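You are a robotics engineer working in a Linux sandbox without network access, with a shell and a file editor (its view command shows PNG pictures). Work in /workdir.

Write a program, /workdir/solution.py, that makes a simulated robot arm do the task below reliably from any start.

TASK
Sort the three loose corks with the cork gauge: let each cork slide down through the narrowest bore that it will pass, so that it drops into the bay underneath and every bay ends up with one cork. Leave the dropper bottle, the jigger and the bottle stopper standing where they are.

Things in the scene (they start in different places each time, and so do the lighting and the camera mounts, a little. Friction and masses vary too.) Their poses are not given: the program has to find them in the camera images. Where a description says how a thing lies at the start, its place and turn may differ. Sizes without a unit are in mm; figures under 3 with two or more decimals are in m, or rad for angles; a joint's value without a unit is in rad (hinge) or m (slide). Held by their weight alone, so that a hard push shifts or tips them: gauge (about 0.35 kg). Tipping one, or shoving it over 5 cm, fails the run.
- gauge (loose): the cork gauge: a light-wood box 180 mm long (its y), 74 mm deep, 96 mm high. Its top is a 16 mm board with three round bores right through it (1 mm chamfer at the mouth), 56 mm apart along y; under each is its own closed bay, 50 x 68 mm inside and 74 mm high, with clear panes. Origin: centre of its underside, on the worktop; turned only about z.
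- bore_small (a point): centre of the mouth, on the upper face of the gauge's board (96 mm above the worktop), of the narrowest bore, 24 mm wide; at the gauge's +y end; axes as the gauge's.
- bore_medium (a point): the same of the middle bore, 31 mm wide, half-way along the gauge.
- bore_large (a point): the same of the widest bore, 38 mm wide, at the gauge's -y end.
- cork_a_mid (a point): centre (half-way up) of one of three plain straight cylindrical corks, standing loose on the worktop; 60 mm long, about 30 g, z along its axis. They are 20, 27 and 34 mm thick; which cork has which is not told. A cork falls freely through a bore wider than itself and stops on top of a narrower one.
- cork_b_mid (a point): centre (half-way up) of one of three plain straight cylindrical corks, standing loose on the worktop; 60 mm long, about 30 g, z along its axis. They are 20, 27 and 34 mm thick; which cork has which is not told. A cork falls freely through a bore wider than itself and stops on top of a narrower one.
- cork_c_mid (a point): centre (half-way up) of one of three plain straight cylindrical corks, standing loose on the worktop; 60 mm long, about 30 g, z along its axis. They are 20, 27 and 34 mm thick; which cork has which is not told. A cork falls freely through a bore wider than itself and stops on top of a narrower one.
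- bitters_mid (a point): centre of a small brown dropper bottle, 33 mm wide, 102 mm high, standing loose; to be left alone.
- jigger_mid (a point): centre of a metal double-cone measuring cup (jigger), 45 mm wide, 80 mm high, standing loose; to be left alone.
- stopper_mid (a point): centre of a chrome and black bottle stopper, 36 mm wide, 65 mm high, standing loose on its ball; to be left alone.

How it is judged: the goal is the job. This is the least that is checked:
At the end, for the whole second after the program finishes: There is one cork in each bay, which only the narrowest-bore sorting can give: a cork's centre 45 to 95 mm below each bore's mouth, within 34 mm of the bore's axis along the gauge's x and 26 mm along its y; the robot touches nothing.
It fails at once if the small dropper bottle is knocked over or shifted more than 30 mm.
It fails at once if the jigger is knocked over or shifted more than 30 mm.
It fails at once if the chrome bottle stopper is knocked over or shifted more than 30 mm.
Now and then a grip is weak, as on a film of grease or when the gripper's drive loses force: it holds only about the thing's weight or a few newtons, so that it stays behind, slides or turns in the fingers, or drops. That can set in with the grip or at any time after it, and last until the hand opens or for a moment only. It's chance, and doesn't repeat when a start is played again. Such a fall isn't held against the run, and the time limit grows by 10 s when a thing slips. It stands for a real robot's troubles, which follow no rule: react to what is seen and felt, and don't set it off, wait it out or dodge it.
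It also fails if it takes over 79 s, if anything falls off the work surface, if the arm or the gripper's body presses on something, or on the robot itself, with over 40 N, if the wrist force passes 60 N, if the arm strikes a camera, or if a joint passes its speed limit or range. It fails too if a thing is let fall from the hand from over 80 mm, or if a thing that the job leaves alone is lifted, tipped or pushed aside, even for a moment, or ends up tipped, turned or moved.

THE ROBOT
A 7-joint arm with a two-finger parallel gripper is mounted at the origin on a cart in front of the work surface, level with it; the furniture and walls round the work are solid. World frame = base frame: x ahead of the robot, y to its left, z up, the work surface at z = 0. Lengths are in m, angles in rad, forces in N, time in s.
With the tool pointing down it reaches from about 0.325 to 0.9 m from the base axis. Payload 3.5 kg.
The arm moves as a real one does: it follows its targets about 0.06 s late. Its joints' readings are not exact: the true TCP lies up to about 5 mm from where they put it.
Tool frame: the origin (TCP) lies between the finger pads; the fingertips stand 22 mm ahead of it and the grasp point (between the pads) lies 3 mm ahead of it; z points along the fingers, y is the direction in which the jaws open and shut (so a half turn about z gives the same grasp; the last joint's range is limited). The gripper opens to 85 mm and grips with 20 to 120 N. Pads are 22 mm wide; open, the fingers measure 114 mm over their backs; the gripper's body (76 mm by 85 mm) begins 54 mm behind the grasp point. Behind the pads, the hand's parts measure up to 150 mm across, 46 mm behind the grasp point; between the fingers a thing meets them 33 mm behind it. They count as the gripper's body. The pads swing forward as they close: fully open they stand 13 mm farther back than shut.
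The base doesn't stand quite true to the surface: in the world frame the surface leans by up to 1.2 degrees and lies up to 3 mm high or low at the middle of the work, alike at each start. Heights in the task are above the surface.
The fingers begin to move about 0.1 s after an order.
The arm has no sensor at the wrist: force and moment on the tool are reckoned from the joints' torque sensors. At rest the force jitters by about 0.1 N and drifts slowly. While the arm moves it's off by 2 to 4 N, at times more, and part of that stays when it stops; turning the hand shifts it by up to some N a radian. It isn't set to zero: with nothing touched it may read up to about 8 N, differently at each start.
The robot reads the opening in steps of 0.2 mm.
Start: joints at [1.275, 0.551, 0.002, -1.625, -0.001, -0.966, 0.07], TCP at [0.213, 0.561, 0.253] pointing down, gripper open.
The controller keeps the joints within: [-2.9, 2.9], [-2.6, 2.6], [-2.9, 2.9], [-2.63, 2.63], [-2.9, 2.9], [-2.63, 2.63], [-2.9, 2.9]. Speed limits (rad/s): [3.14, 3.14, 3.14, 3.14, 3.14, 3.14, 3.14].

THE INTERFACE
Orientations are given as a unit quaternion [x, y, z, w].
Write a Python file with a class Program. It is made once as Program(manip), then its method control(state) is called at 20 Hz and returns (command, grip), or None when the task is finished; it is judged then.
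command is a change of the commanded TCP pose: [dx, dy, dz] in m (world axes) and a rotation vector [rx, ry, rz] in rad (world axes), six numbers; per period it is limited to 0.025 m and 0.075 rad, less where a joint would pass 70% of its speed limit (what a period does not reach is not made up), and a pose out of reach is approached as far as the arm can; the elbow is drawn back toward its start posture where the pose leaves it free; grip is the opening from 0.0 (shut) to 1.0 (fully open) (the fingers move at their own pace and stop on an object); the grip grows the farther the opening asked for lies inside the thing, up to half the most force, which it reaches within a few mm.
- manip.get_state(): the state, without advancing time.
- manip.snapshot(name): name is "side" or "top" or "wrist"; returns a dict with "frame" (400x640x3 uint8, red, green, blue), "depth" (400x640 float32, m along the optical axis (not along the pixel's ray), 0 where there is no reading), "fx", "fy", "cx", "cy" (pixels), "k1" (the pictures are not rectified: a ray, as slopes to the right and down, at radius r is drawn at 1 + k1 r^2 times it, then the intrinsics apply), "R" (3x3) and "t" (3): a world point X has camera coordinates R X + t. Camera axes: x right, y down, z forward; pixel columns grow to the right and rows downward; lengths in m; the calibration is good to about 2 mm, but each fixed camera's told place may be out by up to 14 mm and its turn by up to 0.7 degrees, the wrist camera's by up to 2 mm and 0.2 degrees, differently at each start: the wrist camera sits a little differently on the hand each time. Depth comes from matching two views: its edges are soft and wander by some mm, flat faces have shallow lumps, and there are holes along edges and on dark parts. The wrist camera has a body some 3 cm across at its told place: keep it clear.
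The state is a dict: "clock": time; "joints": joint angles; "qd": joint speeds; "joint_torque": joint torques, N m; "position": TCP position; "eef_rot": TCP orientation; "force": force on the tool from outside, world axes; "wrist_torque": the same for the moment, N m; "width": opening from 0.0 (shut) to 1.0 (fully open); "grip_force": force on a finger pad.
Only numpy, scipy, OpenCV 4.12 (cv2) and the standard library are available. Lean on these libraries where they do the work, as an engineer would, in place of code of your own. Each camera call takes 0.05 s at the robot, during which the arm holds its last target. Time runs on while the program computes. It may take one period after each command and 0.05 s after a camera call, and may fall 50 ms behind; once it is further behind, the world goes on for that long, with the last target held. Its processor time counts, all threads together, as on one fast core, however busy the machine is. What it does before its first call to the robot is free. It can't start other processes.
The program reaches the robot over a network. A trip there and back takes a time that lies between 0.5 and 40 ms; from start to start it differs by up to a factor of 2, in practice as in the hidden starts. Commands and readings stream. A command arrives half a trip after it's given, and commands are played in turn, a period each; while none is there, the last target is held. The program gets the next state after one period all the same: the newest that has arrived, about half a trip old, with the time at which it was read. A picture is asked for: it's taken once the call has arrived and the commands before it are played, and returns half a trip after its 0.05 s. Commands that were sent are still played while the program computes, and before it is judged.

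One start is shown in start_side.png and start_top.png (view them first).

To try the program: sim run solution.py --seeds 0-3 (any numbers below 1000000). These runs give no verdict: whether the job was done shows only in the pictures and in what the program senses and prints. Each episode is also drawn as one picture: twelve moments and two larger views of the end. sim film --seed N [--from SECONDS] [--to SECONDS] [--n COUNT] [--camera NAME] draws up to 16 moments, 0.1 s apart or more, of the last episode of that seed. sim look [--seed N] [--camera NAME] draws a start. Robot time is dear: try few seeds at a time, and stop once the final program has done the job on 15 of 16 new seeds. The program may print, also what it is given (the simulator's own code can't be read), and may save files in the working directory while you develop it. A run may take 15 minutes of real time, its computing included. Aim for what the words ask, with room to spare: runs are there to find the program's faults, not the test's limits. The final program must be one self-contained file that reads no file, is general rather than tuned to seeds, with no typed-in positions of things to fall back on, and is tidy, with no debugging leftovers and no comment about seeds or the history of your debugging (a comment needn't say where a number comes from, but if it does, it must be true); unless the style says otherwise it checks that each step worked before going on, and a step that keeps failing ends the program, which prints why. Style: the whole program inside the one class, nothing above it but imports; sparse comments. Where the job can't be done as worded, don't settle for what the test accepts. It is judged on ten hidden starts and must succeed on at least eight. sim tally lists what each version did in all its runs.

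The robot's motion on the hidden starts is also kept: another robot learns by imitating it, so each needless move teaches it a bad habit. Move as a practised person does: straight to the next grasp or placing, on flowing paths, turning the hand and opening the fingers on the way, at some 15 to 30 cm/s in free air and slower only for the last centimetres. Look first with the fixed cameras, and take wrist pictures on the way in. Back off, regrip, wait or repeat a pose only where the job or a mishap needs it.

View /workdir/start_side.png

View /workdir/start_top.png

```bash
cd /workdir; ls -la; sim --help; sim run --help; sim look --help; sim film --help; nproc; python3 -c "import numpy, scipy, cv2; print(numpy.__version__, scipy.__version__, cv2.__version__)"; python3 -c "import matplotlib"
```

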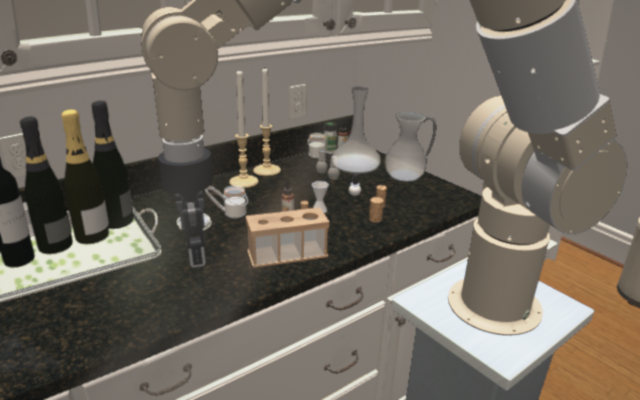

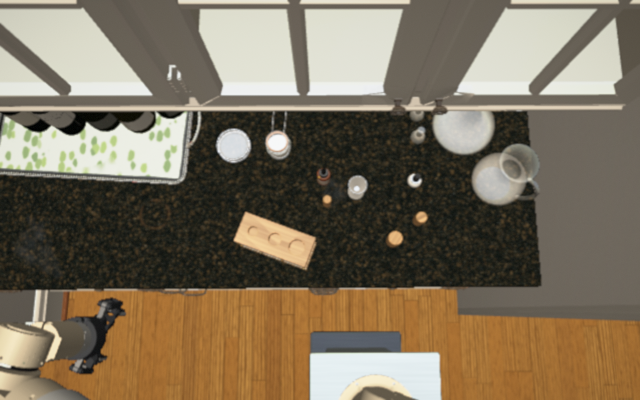

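```text
total 616
drwxr-xr-x  3 agent agent   4096 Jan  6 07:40 .
drwxr-xr-x 23 root  root    4096 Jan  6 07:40 ..
drwxr-xr-x  2 agent agent   4096 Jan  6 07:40 pics
-rw-r--r--  1 agent agent 294262 Jan  1  1970 start_side.png
-rw-r--r--  1 agent agent 321658 Jan  1  1970 start_top.png
usage: sim [-h] {run,look,film,tally} ...

positional arguments:
  {run,look,film,tally}

options:
  -h, --help            show this help message and exit
usage: sim run [-h] [--seeds SEEDS] [--film] program

positional arguments:
  program

options:
  -h, --help     show this help message and exit
  --seeds SEEDS
  --film
usage: sim look [-h] [--seed SEED] [--camera CAMERA]

options:
  -h, --help       show this help message and exit
  --seed SEED
  --camera CAMERA
usage: sim film [-h] [--seed SEED] [--from START] [--to STOP] [--n N]
                [--camera CAMERA]

options:
  -h, --help       show this help message and exit
  --seed SEED
  --from START
  --to STOP
  --n N
  --camera CAMERA
4
2.3.5 1.16.1 4.12.0
Traceback (most recent call last):
  File "<string>", line 1, in <module>
    import matplotlib
ModuleNotFoundError: No module named 'matplotlib'
```

```bash
cd /workdir; mkdir -p data; cat > probe.py <<'E'
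import numpy as np, pickle, time, os
class Program:
    def __init__(s, manip):
        s.m=manip
    def control(s, st):
        d={n:s.m.snapshot(n) for n in ("top","side","wrist")}
        d['st']=st
        n=len([f for f in os.listdir('/workdir/data') if f.startswith('p')])
        pickle.dump(d,open('/workdir/data/p%d_%d.pkl'%(n,int(time.time()*1000)%100000),'wb'))
        np.set_printoptions(precision=4,suppress=True)
        if n==0:
            print(st)
            for k in ("top","side","wrist"):
                print(k,{a:b for a,b in d[k].items() if a not in('frame','depth')})
        return None
E
sim run probe.py --seeds 0; sim run probe.py --seeds 1-7; ls data pics
```

```text
seed 0: ran (1.49 s)
  peaks (forces smoothed over 0.04 s; joint_speed as a share of its limit): {'wrist_N': 0.23, 'joint_speed': 0.0}
  printed:
    {'clock': 0.0, 'joints': array([ 1.275 ,  0.5603,  0.0034, -1.6246,  0.0001, -0.9656,  0.0704]), 'qd': array([-0.0063, -0.0019, -0.0046,  0.0002,  0.0008,  0.0065,  0.0006]), 'joint_torque': array([ -0.0672, -67.7295,  -5.5705,  18.4571,  -0.938 ,  -0.6716,
            -0.0662]), 'position': array([0.2121, 0.5605, 0.2478]), 'eef_rot': array([ 0.8231,  0.5678, -0.004 ,  0.002 ]), 'force': array([ 1.6882,  1.2566, -1.9779]), 'wrist_torque': array([ 0.1604, -0.3689, -0.0981]), 'grip_force': 0.0, 'width': 1.0008196721311475}
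    top {'fx': 539.1802668040048, 'fy': 539.1802668040048, 'cx': 329.8591203718592, 'cy': 202.67438578615153, 'k1': 0.004707124011822526, 'R': array([[-0.0031, -1.    , -0.0044],
           [-0.9842,  0.0039, -0.1769],
           [ 0.1769,  0.0038, -0.9842]]), 't': array([0.1266, 0.5206, 1.3072])}
    side {'fx': 516.1012961586225, 'fy': 516.1012961586225, 'cx': 318.3633953854641, 'cy': 192.36042653733435, 'k1': -0.12559778348245138, 'R': array([[-0.6013, -0.7989, -0.0129],
           [-0.3517,  0.2792, -0.8935],
           [ 0.7174, -0.5328, -0.4488]]), 't': array([0.3738, 0.2057, 1.0639])}
    wrist {'fx': 401.04610530526867, 'fy': 401.04610530526867, 'cx': 324.7959795686392, 'cy': 203.70986056346808, 'k1': -0.06922116064319547, 'R': array([[ 0.9349, -0.355 , -0.0022],
           [-0.3398, -0.8967,  0.2837],
           [-0.1027, -0.2645, -0.9589]]), 't': array([-0.0033,  0.5382,  0.5428])}
1 run
seed 1: ran (1.49 s)
  peaks (forces smoothed over 0.04 s; joint_speed as a share of its limit): {'wrist_N': 0.23, 'joint_speed': 0.0}
seed 2: ran (1.47 s)
  peaks (forces smoothed over 0.04 s; joint_speed as a share of its limit): {'wrist_N': 0.23, 'joint_speed': 0.0}
seed 3: ran (1.49 s)
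  peaks (forces smoothed over 0.04 s; joint_speed as a share of its limit): {'wrist_N': 0.23, 'joint_speed': 0.0}
seed 4: ran (1.5 s)
  peaks (forces smoothed over 0.04 s; joint_speed as a share of its limit): {'wrist_N': 0.23, 'joint_speed': 0.0}
seed 5: ran (1.49 s)
  peaks (forces smoothed over 0.04 s; joint_speed as a share of its limit): {'wrist_N': 0.23, 'joint_speed': 0.0}
seed 6: ran (1.48 s)
  peaks (forces smoothed over 0.04 s; joint_speed as a share of its limit): {'wrist_N': 0.23, 'joint_speed': 0.0}
seed 7: ran (1.49 s)
  peaks (forces smoothed over 0.04 s; joint_speed as a share of its limit): {'wrist_N': 0.23, 'joint_speed': 0.0}
7 run
data:
p0_14139.pkl
p1_19735.pkl
p2_19792.pkl
p3_19999.pkl
p4_20021.pkl
p5_24690.pkl
p6_24692.pkl
p7_24766.pkl

pics:
```

```bash
cd /workdir; cat > v.py <<'E'
import pickle,glob,cv2,numpy as np
fs=sorted(glob.glob('data/p*.pkl'))
T=[];S=[]
for f in fs:
    d=pickle.load(open(f,'rb'))
    T.append(cv2.resize(d['top']['frame'][90:310,140:520,::-1],None,fx=2,fy=2,interpolation=cv2.INTER_CUBIC))
    S.append(cv2.resize(d['side']['frame'][100:320,140:520,::-1],None,fx=2,fy=2,interpolation=cv2.INTER_CUBIC))
    for k in('top','side','wrist'):
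        c=d[k];print(k,np.round(-c['R'].T@c['t'],3),round(c['fx']),round(c['k1'],3),end=' | ')
    from scipy.spatial.transform import Rotation as Ro
    Re=Ro.from_quat(d['st']['eef_rot']).as_matrix();c=d['wrist']
    print(np.round(Re.T@(-c['R'].T@c['t']-d['st']['position']),4))
print(np.round(c['R']@Re,3))
g=lambda L:np.vstack([np.hstack(L[i:i+2]) for i in range(0,8,2)])
cv2.imwrite('t.png',g(T));cv2.imwrite('s.png',g(S))
d=pickle.load(open(fs[0],'rb'));cv2.imwrite('w.png',d['wrist']['frame'][:,:,::-1])
E
python3 v.py
```

View /workdir/t.png

View /workdir/s.png

View /workdir/w.png

```text
top [0.282 0.12  1.379] 539 0.005 | side [-0.466  0.808  0.666] 516 -0.126 | wrist [0.242 0.625 0.368] 401 -0.069 | [ 0.0698  0.0047 -0.1207]
top [0.265 0.1   1.406] 539 0.005 | side [-0.441  0.812  0.687] 516 -0.126 | wrist [0.242 0.625 0.368] 401 -0.069 | [ 0.0697  0.0047 -0.1207]
top [0.279 0.101 1.399] 539 0.005 | side [-0.467  0.813  0.685] 516 -0.126 | wrist [0.242 0.625 0.368] 401 -0.069 | [ 0.0698  0.0047 -0.1207]
top [0.271 0.112 1.368] 539 0.005 | side [-0.448  0.812  0.69 ] 516 -0.126 | wrist [0.242 0.625 0.368] 401 -0.069 | [ 0.0698  0.0047 -0.1207]
top [0.275 0.11  1.361] 539 0.005 | side [-0.458  0.811  0.692] 516 -0.126 | wrist [0.242 0.625 0.368] 401 -0.069 | [ 0.0697  0.0047 -0.1207]
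top [0.251 0.108 1.395] 539 0.005 | side [-0.441  0.802  0.679] 516 -0.126 | wrist [0.242 0.625 0.368] 401 -0.069 | [ 0.0698  0.0047 -0.1207]
top [0.255 0.092 1.398] 539 0.005 | side [-0.466  0.81   0.698] 516 -0.126 | wrist [0.242 0.625 0.368] 401 -0.069 | [ 0.0698  0.0047 -0.1207]
top [0.27  0.118 1.366] 539 0.005 | side [-0.467  0.793  0.664] 516 -0.126 | wrist [0.242 0.625 0.368] 401 -0.069 | [ 0.0698  0.0047 -0.1207]
[[ 0.     1.     0.001]
 [-0.961  0.    -0.275]
 [-0.275 -0.001  0.961]]
```

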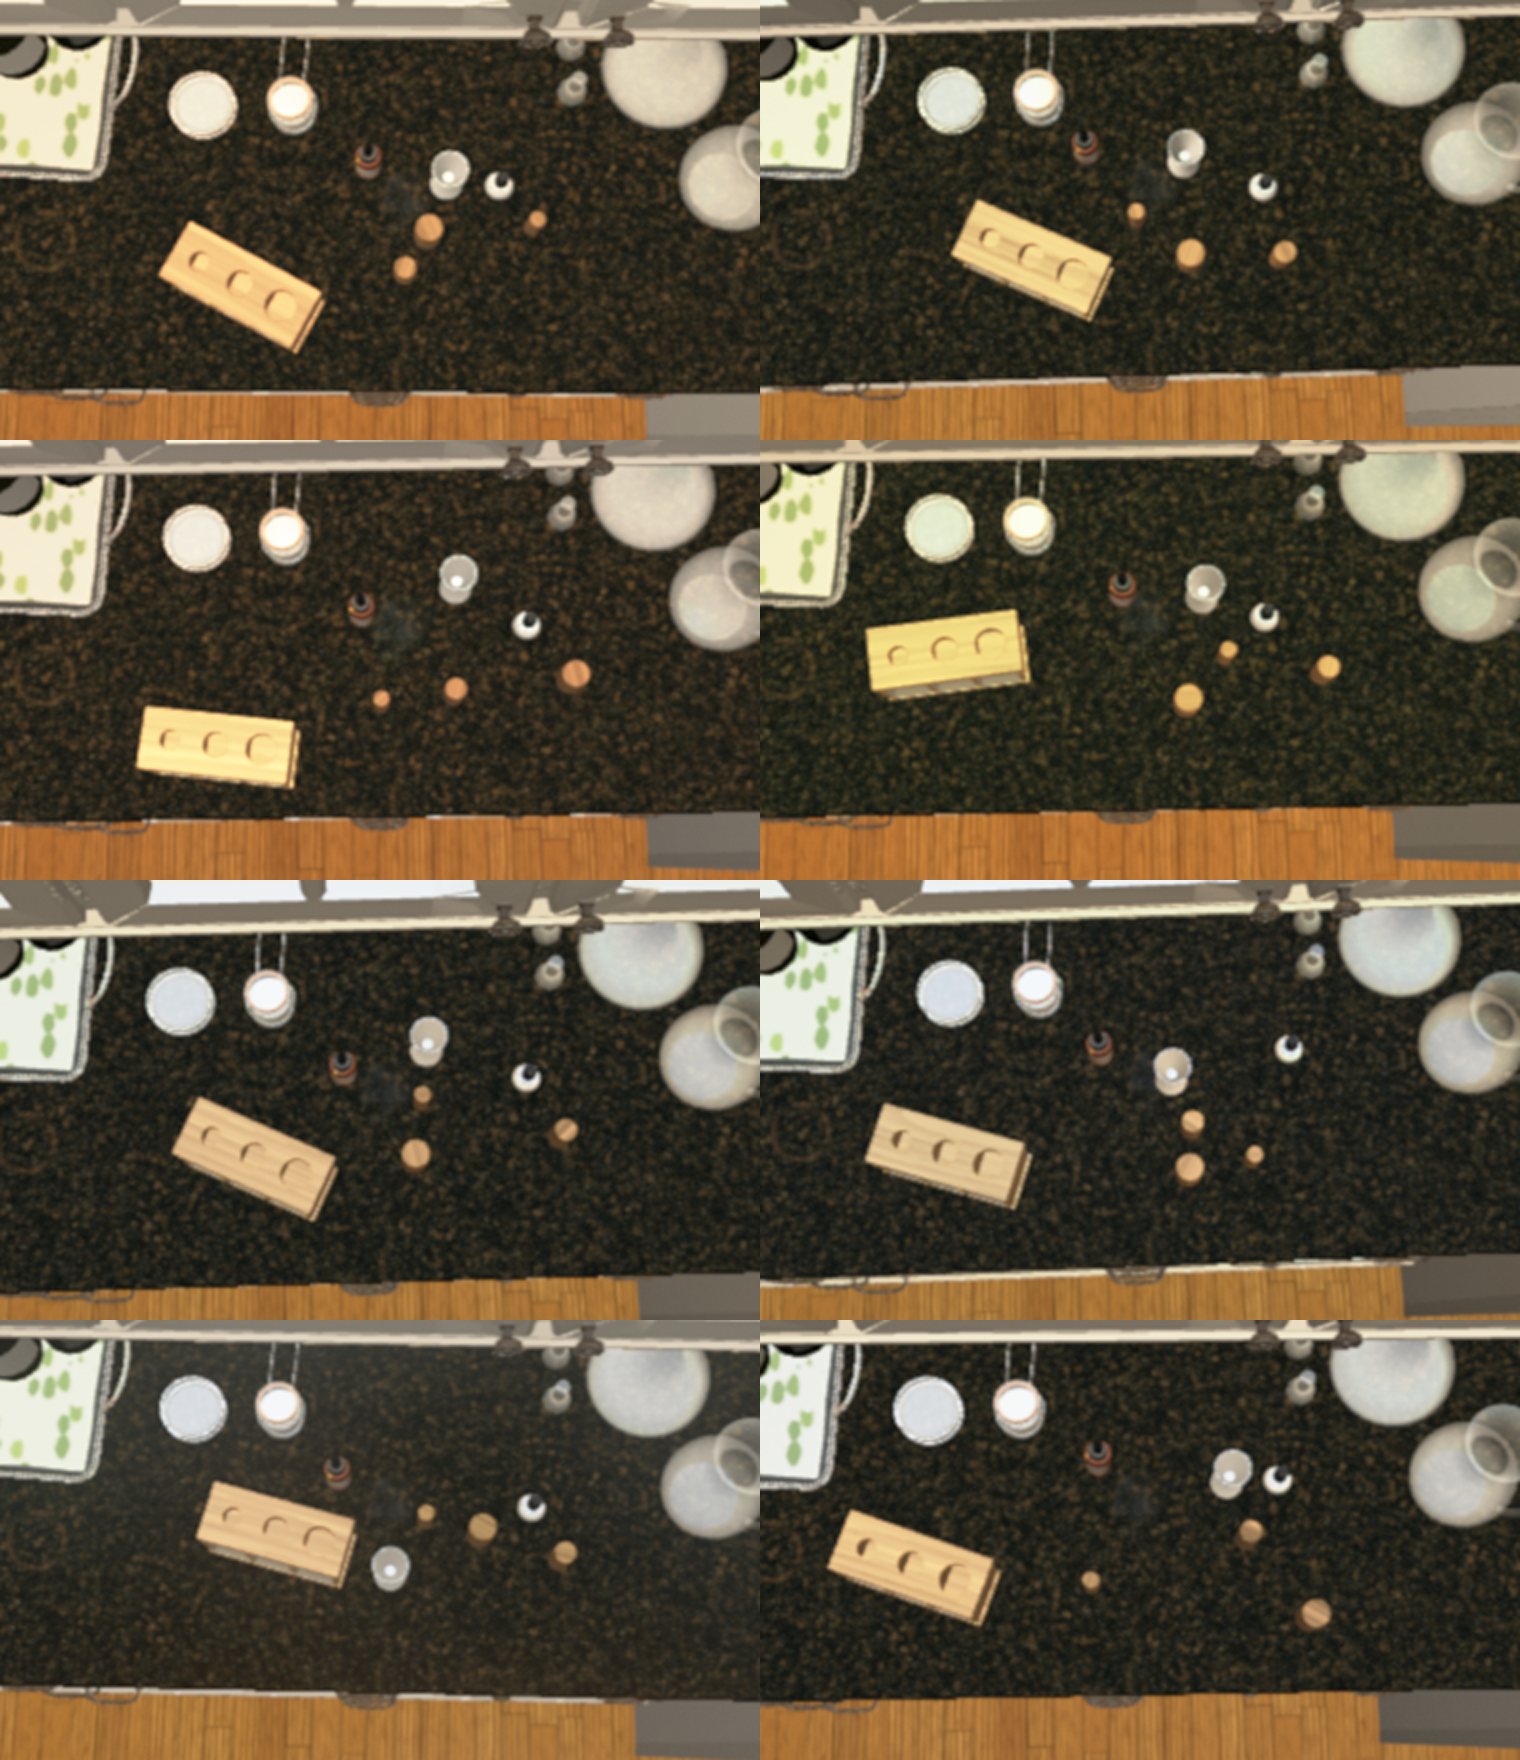

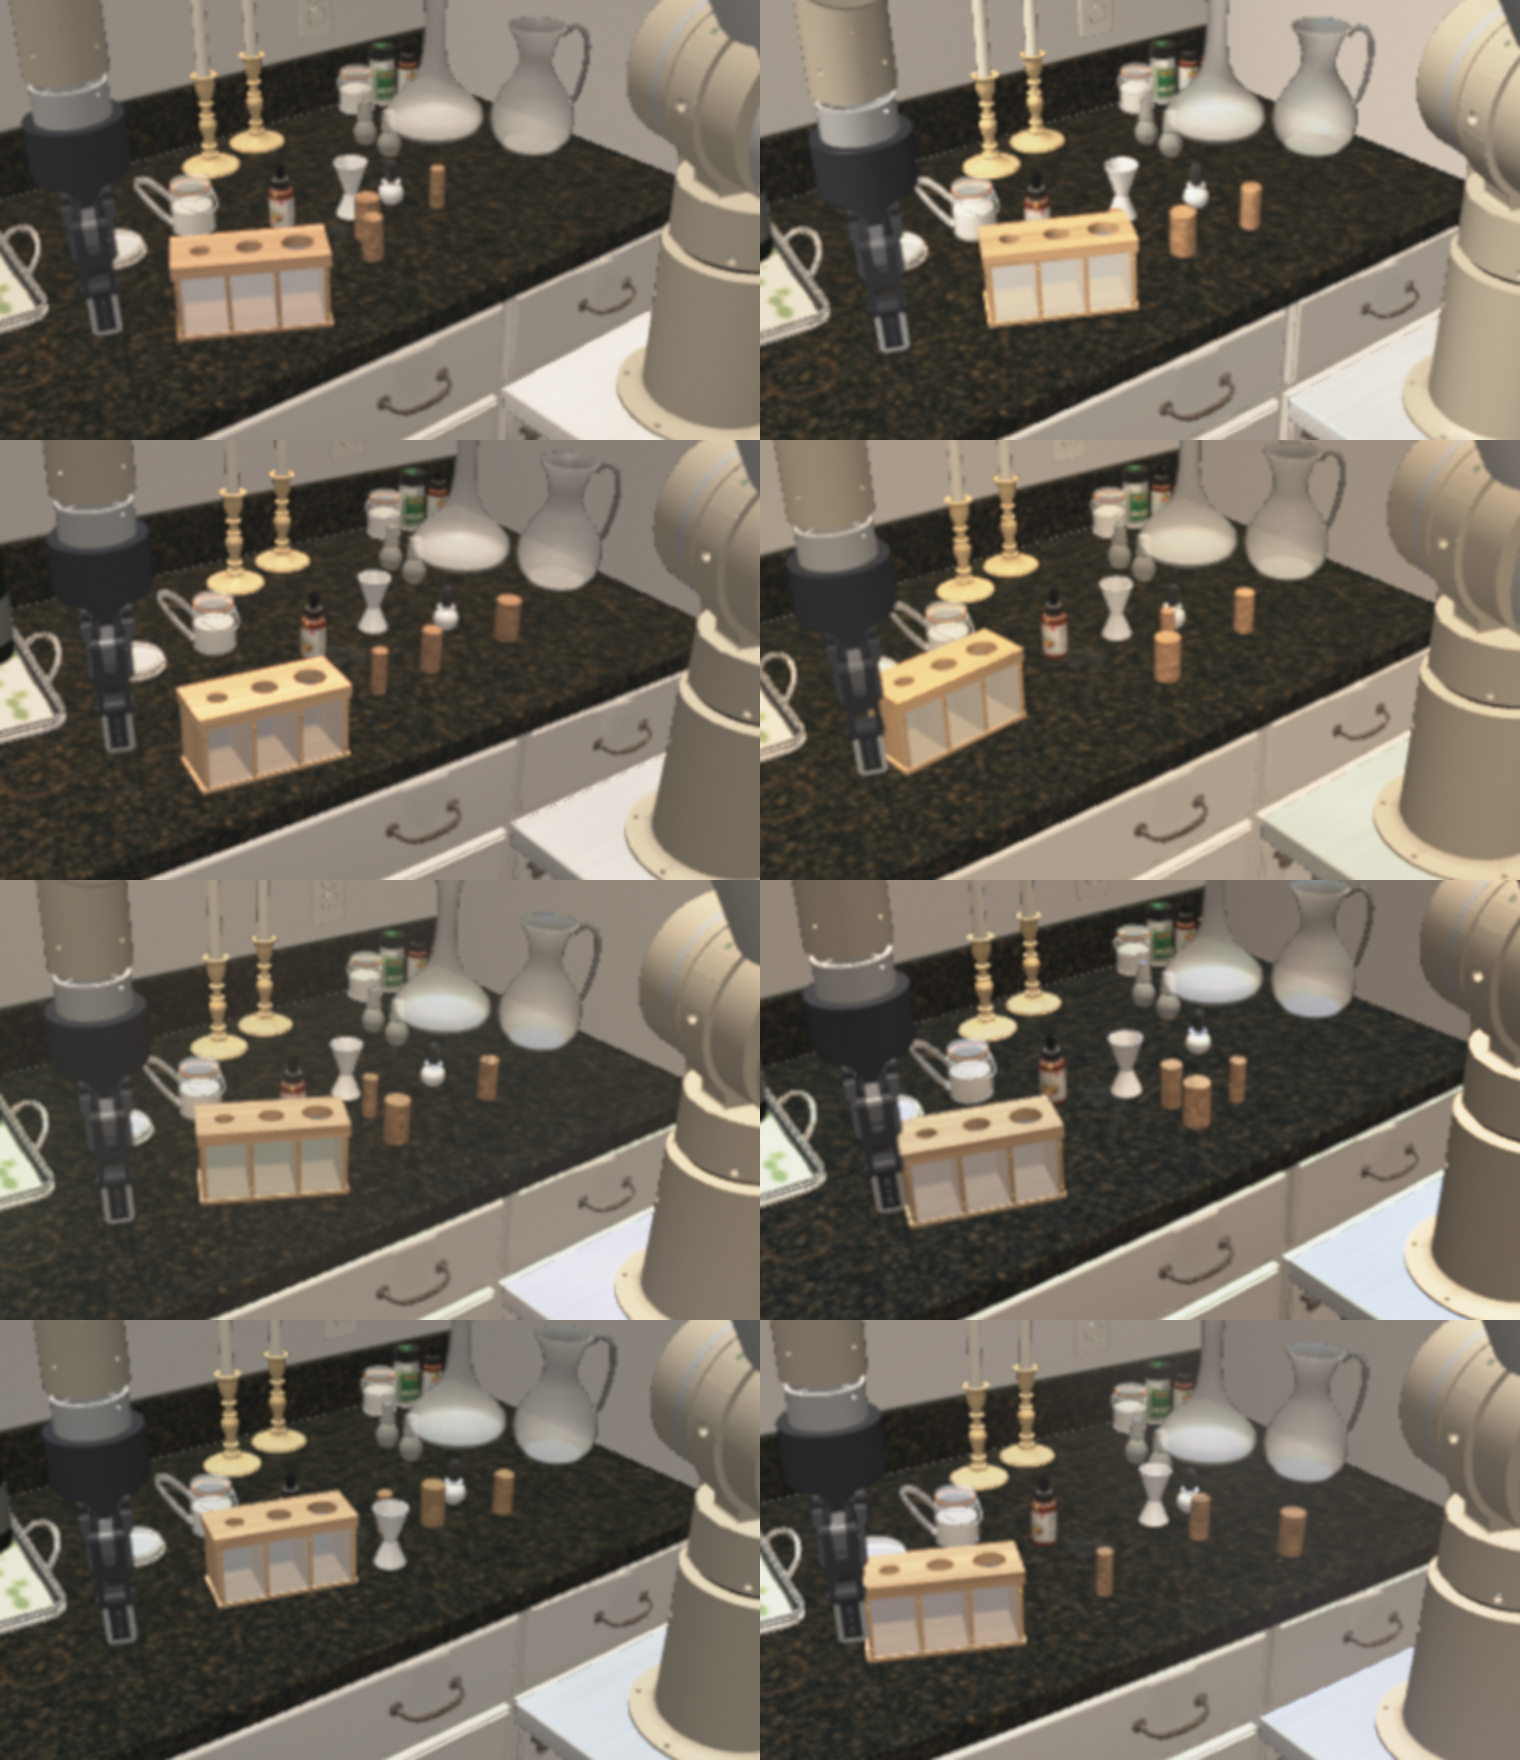

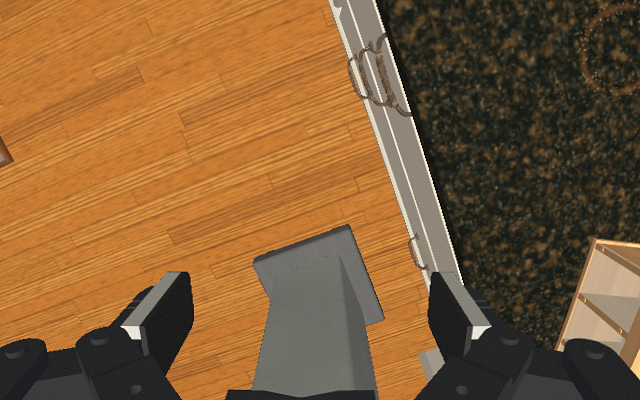

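```bash
cd /workdir; cat > lib.py <<'E'
import pickle,glob,cv2,numpy as np
np.set_printoptions(precision=4,suppress=True,linewidth=160)
def rays(c):
    v,u=np.mgrid[0:400,0:640].astype(np.float32)
    x=(u-c['cx'])/c['fx'];y=(v-c['cy'])/c['fy']
    a,b=x.copy(),y.copy()
    for _ in range(8):
        s=1+c['k1']*(a*a+b*b);a=x/s;b=y/s
    return np.dstack([a,b,np.ones_like(a)])
def cloud(c):
    return (rays(c)*c['depth'][...,None]-c['t'])@c['R']
def hm(c,lo=-0.02,hi=0.12):
    P=cloud(c);im=cv2.applyColorMap(np.clip((P[...,2]-lo)/(hi-lo)*255,0,255).astype(np.uint8),cv2.COLORMAP_TURBO);im[c['depth']==0]=0
    return im
E
cat > v.py <<'E'
from lib import *
fs=sorted(glob.glob('data/p*.pkl'))
T=[];S=[]
for f in fs:
    d=pickle.load(open(f,'rb'))
    T.append(cv2.resize(hm(d['top'])[90:310,140:520],None,fx=2,fy=2,interpolation=cv2.INTER_NEAREST))
    S.append(cv2.resize(hm(d['side'])[100:320,140:520],None,fx=2,fy=2,interpolation=cv2.INTER_NEAREST))
g=lambda L:np.vstack([np.hstack(L[i:i+2]) for i in range(0,len(L),2)])
cv2.imwrite('t.png',g(T[:6]+S[:2]))
d=pickle.load(open(fs[0],'rb'))
cv2.imwrite('w.png',np.vstack([np.hstack([hm(d['top'],0,0.8),hm(d['side'],0,.8)]),np.hstack([hm(d['wrist'],-.02,.35),d['side']['frame'][...,::-1]])]))
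P=cloud(d['top'])
for u,v in[(330,100),(330,105),(330,110),(330,115),(330,280),(330,287),(535,250),(240,145),(190,150),(500,180),(470,130),(330,50)]:print(u,v,P[v,u])
E
python3 v.py
```

View /workdir/t.png

View /workdir/w.png

```text
330 100 [0.6259 0.1223 0.4808]
330 105 [0.634  0.1224 0.4342]
330 110 [0.7796 0.1237 0.0064]
330 115 [0.767  0.1238 0.0025]
330 280 [0.2816 0.1196 1.3792]
330 287 [0.2816 0.1196 1.3792]
535 250 [ 0.4047 -0.3987 -0.001 ]
240 145 [0.6819 0.3604 0.0129]
190 150 [0.6702 0.4925 0.0083]
500 180 [ 0.5601 -0.28    0.1254]
470 130 [ 0.6986 -0.227   0.08  ]
330 50 [0.7223 0.122  0.4753]
```

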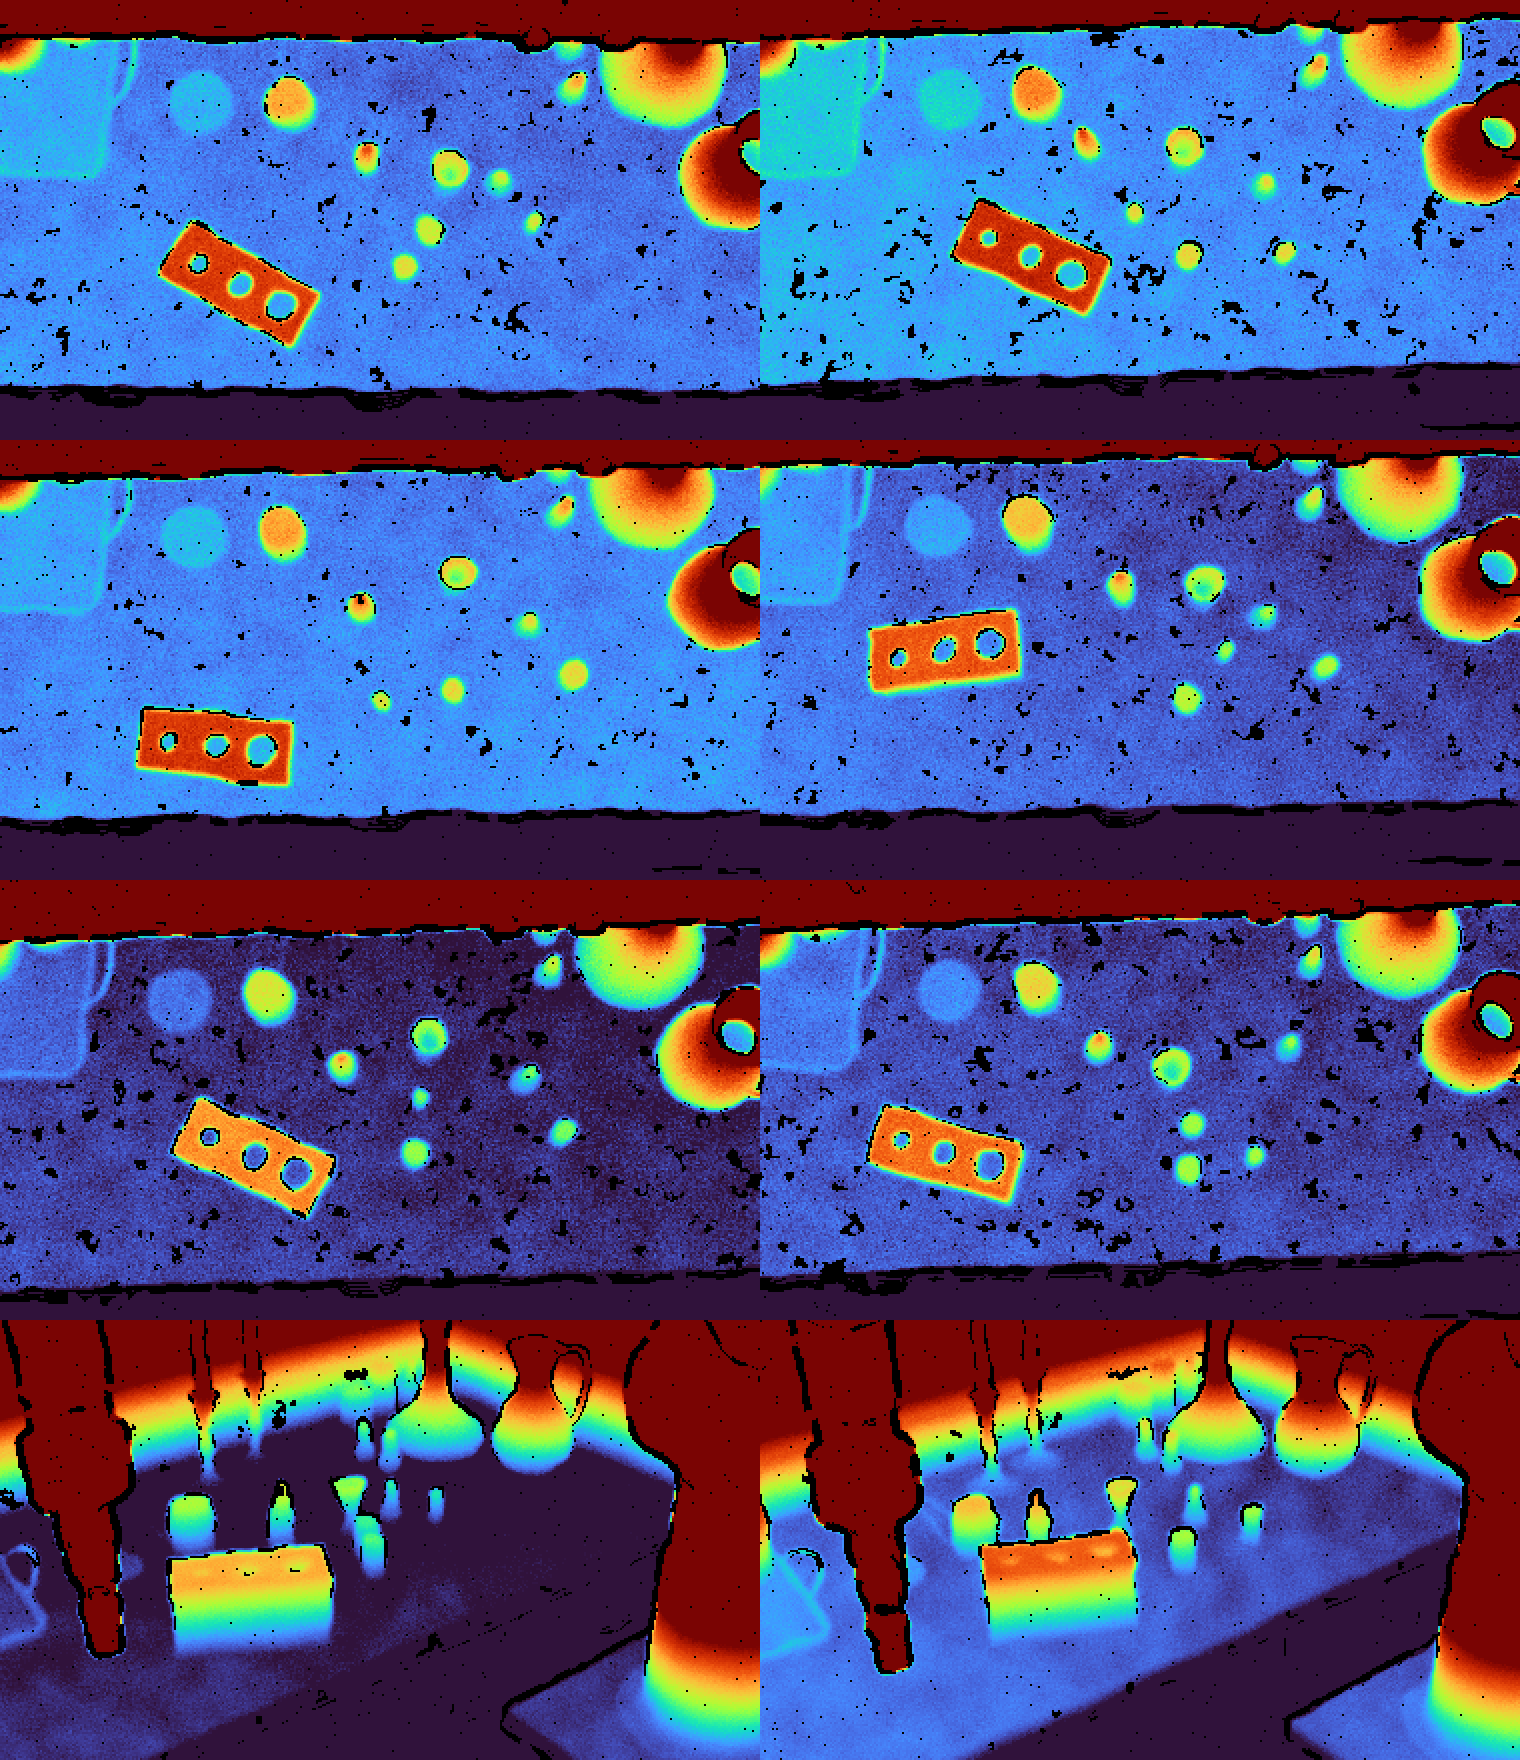

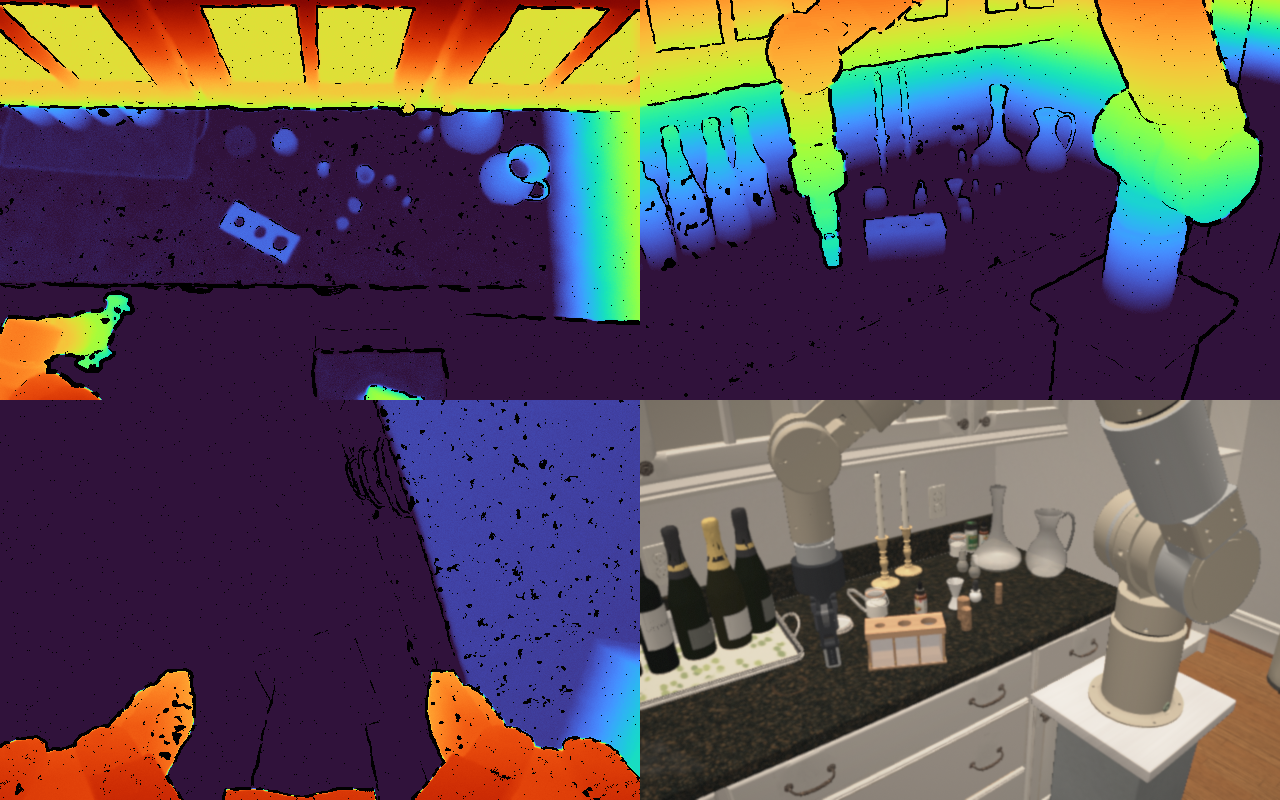

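```bash
cd /workdir; cat > v.py <<'E'
from lib import *
from scipy import ndimage as ni
fs=sorted(glob.glob('data/p*.pkl'))
for f in fs:
    d=pickle.load(open(f,'rb'));c=d['top'];P=cloud(c);ok=c['depth']>0
    m=ok&(abs(P[...,2])<0.04)&(P[...,0]>.3);Q=P[m][::7]
    w=np.ones(len(Q),bool)
    for th in(.015,.008,.005,.004):
        A=np.c_[Q[:,:2],np.ones(len(Q))];p=np.linalg.lstsq(A[w],Q[w,2],rcond=None)[0];w=abs(A@p-Q[:,2])<th
    H=P[...,2]-P[...,0]*p[0]-P[...,1]*p[1]-p[2]
    print(f,p, 'edge',np.percentile(Q[w,0],.3))
    L,n=ni.label(ok&(H>.03)&(H<.14))
    hsv=cv2.cvtColor(c['frame'],cv2.COLOR_RGB2HSV)
    for i in range(1,n+1):
        k=L==i
        if k.sum()<15:continue
        x=P[k].mean(0)
        if x[0]>.68 or abs(x[1]-.1)>.35:continue
        top=k&(H>np.percentile(H[k],90)-.01)
        print('  ',k.sum(),P[top].mean(0)[:2],round(np.percentile(H[k],90),3),np.median(hsv[top],0),np.median(c['frame'][top],0))
d=pickle.load(open(fs[0],'rb'))
for cam in('top','side'):
  c=d[cam];P=cloud(c)[c['depth']>0]
  k=(P[:,0]>.55)&(abs(P[:,1]-.05)<.4)
  for z in np.arange(.35,.8,.03):
    q=P[k&(abs(P[:,2]-z)<.015)]
    if len(q):print(cam,round(z,2),np.percentile(q[:,0],[0.2,5,50]))
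c=d['side'];P=cloud(c)[c['depth']>0]-d['st']['position']
a=1.208;r=P[:,0]*np.cos(a)+P[:,1]*np.sin(a);t=-P[:,0]*np.sin(a)+P[:,1]*np.cos(a)
for z in np.arange(0,.55,.02):
    k=(abs(P[:,2]-z)<.01)&(abs(r)<.2)&(abs(t)<.16)
    if k.sum():print(round(z,2),np.percentile(r[k],[1,99]),np.percentile(t[k],[1,99]))
E
python3 v.py
```

```text
data/p0_14139.pkl [-0.0064  0.009   0.0044] edge 0.32144748923381544
   480 [0.6785 0.2408] 0.077 [ 25.  16. 254.] [254. 251. 238.]
   149 [0.6072 0.1415] 0.087 [17. 58. 50.] [50. 45. 38.]
   264 [0.5962 0.0375] 0.066 [ 19.  41. 199.] [199. 188. 167.]
   76 [ 0.5813 -0.0263] 0.06 [19. 43. 76.] [76. 70. 62.]
   61 [ 0.5245 -0.0666] 0.061 [ 14. 140. 213.] [213. 152.  96.]
   151 [0.5131 0.0635] 0.059 [ 15. 139. 223.] [223. 160. 101.]
   2080 [0.4451 0.2996] 0.099 [ 18. 117. 247.] [247. 204. 134.]
   126 [0.4679 0.0942] 0.063 [ 15. 139. 225.] [225. 162. 102.]
   82 [0.0819 0.0388] 0.117 [ 19.  70. 116.] [116. 105.  85.]
   18 [ 0.0859 -0.007 ] 0.102 [ 19.5  70.  105.5] [105.5  95.   76.5]
data/p1_19735.pkl [-0.0014  0.0121  0.0064] edge 0.3260487670961548
   510 [0.6839 0.2444] 0.078 [ 30.  14. 250.] [250. 250. 235.]
   149 [0.6164 0.1822] 0.082 [27. 36. 46.] [46. 46. 39.]
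   261 [0.6133 0.0548] 0.066 [ 21.  40. 184.] [184. 173. 153.]
   67 [ 0.5576 -0.0475] 0.06 [26.  28.5 63. ] [62.5 62.5 56.5]
   2079 [0.4665 0.2538] 0.099 [ 22. 106. 242.] [242. 213. 142.]
   54 [0.5233 0.1215] 0.06 [ 16.5 133.  213.5] [213.5 162.  102. ]
   84 [ 0.4666 -0.0664] 0.061 [ 17.  132.  206.5] [206.5 158.5  99.5]
   127 [0.4651 0.0562] 0.061 [ 17. 130. 227.] [227. 178. 111.]
   86 [0.0536 0.065 ] 0.116 [ 18.  75. 127.] [127. 112.  90.]
data/p2_19792.pkl [-0.0067 -0.0004  0.0085] edge 0.31542850396201233
   495 [0.6718 0.2304] 0.077 [ 24.  12. 254.] [254. 252. 242.]
   218 [0.6193 0.0054] 0.067 [ 17.  36. 189.] [189. 178. 162.]
   135 [0.5725 0.1306] 0.079 [18. 52. 92.] [92. 84. 72.]
   70 [ 0.5515 -0.0835] 0.059 [20. 34. 70.] [70. 67. 61.]
   172 [ 0.4829 -0.1364] 0.061 [ 13. 139. 212.] [212. 146.  95.]
   113 [0.4643 0.0164] 0.06 [ 14. 138. 220.] [220. 153. 100.]
   59 [0.453  0.1064] 0.058 [ 13.5 139.  219. ] [219.  152.   99.5]
   2079 [0.3957 0.3114] 0.099 [ 23.  98. 252.] [252. 230. 155.]
   21 [ 0.0783 -0.0193] 0.078 [18. 64. 95.] [95. 85. 71.]
   82 [0.0472 0.0478] 0.12 [17.5 64.  91. ] [91. 81. 67.]
data/p3_19999.pkl [-0.007   0.0176 -0.0039] edge 0.3065028560179979
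   509 [0.6631 0.2572] 0.078 [ 32.  19. 252.] [251. 252. 234.]
   271 [0.5847 0.0322] 0.067 [ 19.   57.  174.5] [174.5 161.5 136. ]
   183 [0.579  0.1409] 0.083 [24.5 56.  66.5] [66.  62.5 50. ]
   74 [ 0.5405 -0.0403] 0.058 [30.  38.  61.5] [61.5 61.5 53.5]
   2224 [0.4933 0.3571] 0.097 [ 24. 117. 242.] [242. 220. 131.]
   56 [0.4944 0.012 ] 0.058 [ 18.  139.5 222. ] [222.  173.5 100. ]
   105 [ 0.4717 -0.1117] 0.063 [ 20. 135. 233.] [233. 191. 110.]
   158 [0.4347 0.0626] 0.062 [ 19. 136. 229.] [229. 184. 106.]
   30 [0.0701 0.0175] 0.088 [ 19.   83.5 114.5] [114.5 100.   77. ]
   106 [0.036  0.0774] 0.12 [19. 82. 93.] [93. 82. 63.]
data/p4_20021.pkl [-0.0058  0.0108 -0.0125] edge 0.30643279637231924
   529 [0.6639 0.2448] 0.076 [100.   3. 249.] [246.  247.5 249. ]
   238 [0.6084 0.0425] 0.067 [ 19.  45. 195.] [195. 182. 161.]
   156 [0.5699 0.1537] 0.084 [30. 12. 57.] [57. 57. 56.]
   76 [ 0.5518 -0.0805] 0.057 [30. 12. 65.] [64.  64.  62.5]
   50 [0.526  0.0577] 0.058 [ 16.  114.5 176. ] [176. 138.  98.]
   2026 [0.4555 0.2655] 0.098 [ 17.  96. 227.] [227. 191. 141.]
   114 [ 0.4769 -0.1192] 0.061 [ 15.  113.  180.5] [180.5 141.  100. ]
   149 [0.4558 0.0672] 0.063 [ 15. 113. 205.] [205. 161. 114.]
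   43 [ 0.0707 -0.0025] 0.11 [19. 73. 90.] [90. 81. 65.]
data/p5_24690.pkl [-0.0032  0.0085 -0.0083] edge 0.31360831712682014
   437 [0.6717 0.237 ] 0.076 [105.   6. 250.] [245. 248. 250.]
   151 [0.59   0.1573] 0.083 [30.  9. 65.] [64. 65. 64.]
   70 [ 0.5829 -0.0881] 0.059 [26.5 16.  58.5] [57.5 58.  57. ]
   282 [0.562  0.0653] 0.066 [ 18.  52. 198.] [198. 185. 164.]
   2045 [0.4546 0.3577] 0.098 [ 19.  87. 223.] [223. 195. 147.]
   108 [0.4819 0.0439] 0.061 [ 16.  109.  211.5] [211.5 168.5 121. ]
   69 [ 0.4379 -0.0326] 0.062 [ 16. 109. 207.] [207. 166. 120.]
   146 [0.4245 0.0522] 0.061 [ 16. 107. 214.] [214. 171. 123.]
   84 [0.0576 0.0573] 0.113 [20. 80. 73.] [73. 65. 50.]
   18 [ 0.0488 -0.1118] 0.127 [105.5  32.  182. ] [159.5 170.5 182. ]
data/p6_24692.pkl [-0.0014  0.0015 -0.0012] edge 0.3120125816192011
   500 [0.6684 0.2394] 0.076 [100.   3. 247.] [245. 246. 247.]
   123 [0.5885 0.1609] 0.081 [18. 34. 62.] [62. 58. 51.]
   2089 [0.5006 0.2367] 0.098 [ 17.  95. 228.] [228. 193. 143.]
   65 [ 0.5527 -0.0903] 0.06 [24.  4. 63.] [63. 63. 62.]
   63 [0.5353 0.0461] 0.059 [ 17. 115. 182.] [182. 146. 100.]
   151 [ 0.5169 -0.0244] 0.062 [ 17.  115.  178.5] [178.5 143.5  98. ]
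   112 [ 0.4877 -0.1282] 0.06 [ 17. 116. 176.] [176. 141.  96.]
   271 [0.4684 0.0888] 0.067 [ 19.   29.  173.5] [173.5 167.  155. ]
   21 [0.0879 0.0219] 0.132 [ 19.   58.5 166. ] [166.  151.5 128. ]
   56 [0.0368 0.0573] 0.111 [19. 55. 99.] [99. 91. 78.]
data/p7_24766.pkl [ 0.0047  0.0075 -0.0012] edge 0.31386623487696214
   494 [0.6697 0.241 ] 0.076 [ 90.   2. 248.] [247. 248. 248.]
   160 [0.6063 0.1409] 0.085 [23. 17. 53.] [53. 53. 50.]
   291 [ 0.5923 -0.0297] 0.066 [ 18.   38.5 192. ] [192. 182. 165.]
   69 [ 0.5829 -0.0872] 0.061 [24.  8. 62.] [62. 62. 61.]
   2232 [0.4669 0.368 ] 0.098 [ 18. 102. 234.] [234. 197. 140.]
   93 [ 0.5077 -0.0446] 0.059 [ 15. 112. 159.] [159. 124.  90.]
   58 [0.4492 0.1503] 0.06 [ 15.  112.  185.5] [185.5 145.5 104. ]
   181 [ 0.4075 -0.1218] 0.065 [ 15. 112. 181.] [181.  141.5 101.5]
   31 [ 0.0829 -0.0083] 0.095 [18. 71. 93.] [93.  82.5 66.5]
   114 [0.0484 0.053 ] 0.12 [19. 69. 79.] [79. 71. 58.]
top 0.35 [0.6562 0.6568 0.6619]
top 0.38 [0.6372 0.638  0.6457]
top 0.41 [0.6271 0.631  0.638 ]
top 0.44 [0.6244 0.6269 0.6329]
top 0.47 [0.6205 0.6269 0.7257]
top 0.5 [0.5998 0.6222 0.6297]
top 0.53 [0.6224 0.6239 0.6307]
top 0.56 [0.6234 0.6251 0.6288]
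top 0.59 [0.6236 0.6255 0.6304]
top 0.62 [0.6239 0.626  0.6304]
top 0.65 [0.6251 0.6268 0.63  ]
top 0.68 [0.6251 0.6268 0.6304]
top 0.71 [0.6245 0.6268 0.6318]
top 0.74 [0.6256 0.627  0.6319]
top 0.77 [0.6257 0.6269 0.6315]
top 0.8 [0.6262 0.6276 0.6308]
side 0.35 [0.707  0.7098 0.7803]
side 0.38 [0.5953 0.6269 0.6466]
side 0.41 [0.6144 0.6196 0.6252]
side 0.44 [0.6028 0.6134 0.6215]
side 0.47 [0.5846 0.6003 0.62  ]
side 0.5 [0.5775 0.6126 0.6375]
side 0.53 [0.5684 0.6158 0.9173]
side 0.56 [0.5749 0.6152 0.6212]
0.0 [-0.012   0.0114] [-0.014  0.062]
0.02 [-0.0128  0.0134] [0.0159 0.0781]
0.04 [-0.0166  0.0183] [-0.0061  0.0769]
0.06 [-0.0177  0.0209] [-0.0258  0.0744]
0.08 [-0.0364  0.0316] [-0.0505  0.0713]
0.1 [-0.0335  0.0356] [-0.0108  0.0411]
0.12 [-0.0346  0.0368] [-0.0276  0.0402]
0.14 [-0.0314  0.0351] [-0.0413  0.0392]
0.16 [-0.0255  0.0312] [-0.0296  0.0319]
0.18 [-0.0263  0.0311] [-0.0084  0.0354]
0.2 [-0.0262  0.0315] [-0.0269  0.0347]
0.22 [-0.0246  0.0366] [-0.0423  0.0339]
0.24 [-0.029   0.0355] [-0.0512  0.0704]
0.26 [-0.0287  0.0357] [0.0348 0.1283]
0.28 [-0.0482  0.0325] [-0.0063  0.1298]
0.3 [-0.0672  0.0389] [0.0321 0.1296]
0.32 [-0.1082  0.0344] [-0.0498  0.1287]
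0.34 [-0.1361  0.0209] [-0.0013  0.1259]
0.36 [-0.1309 -0.0256] [0.059  0.1031]
```

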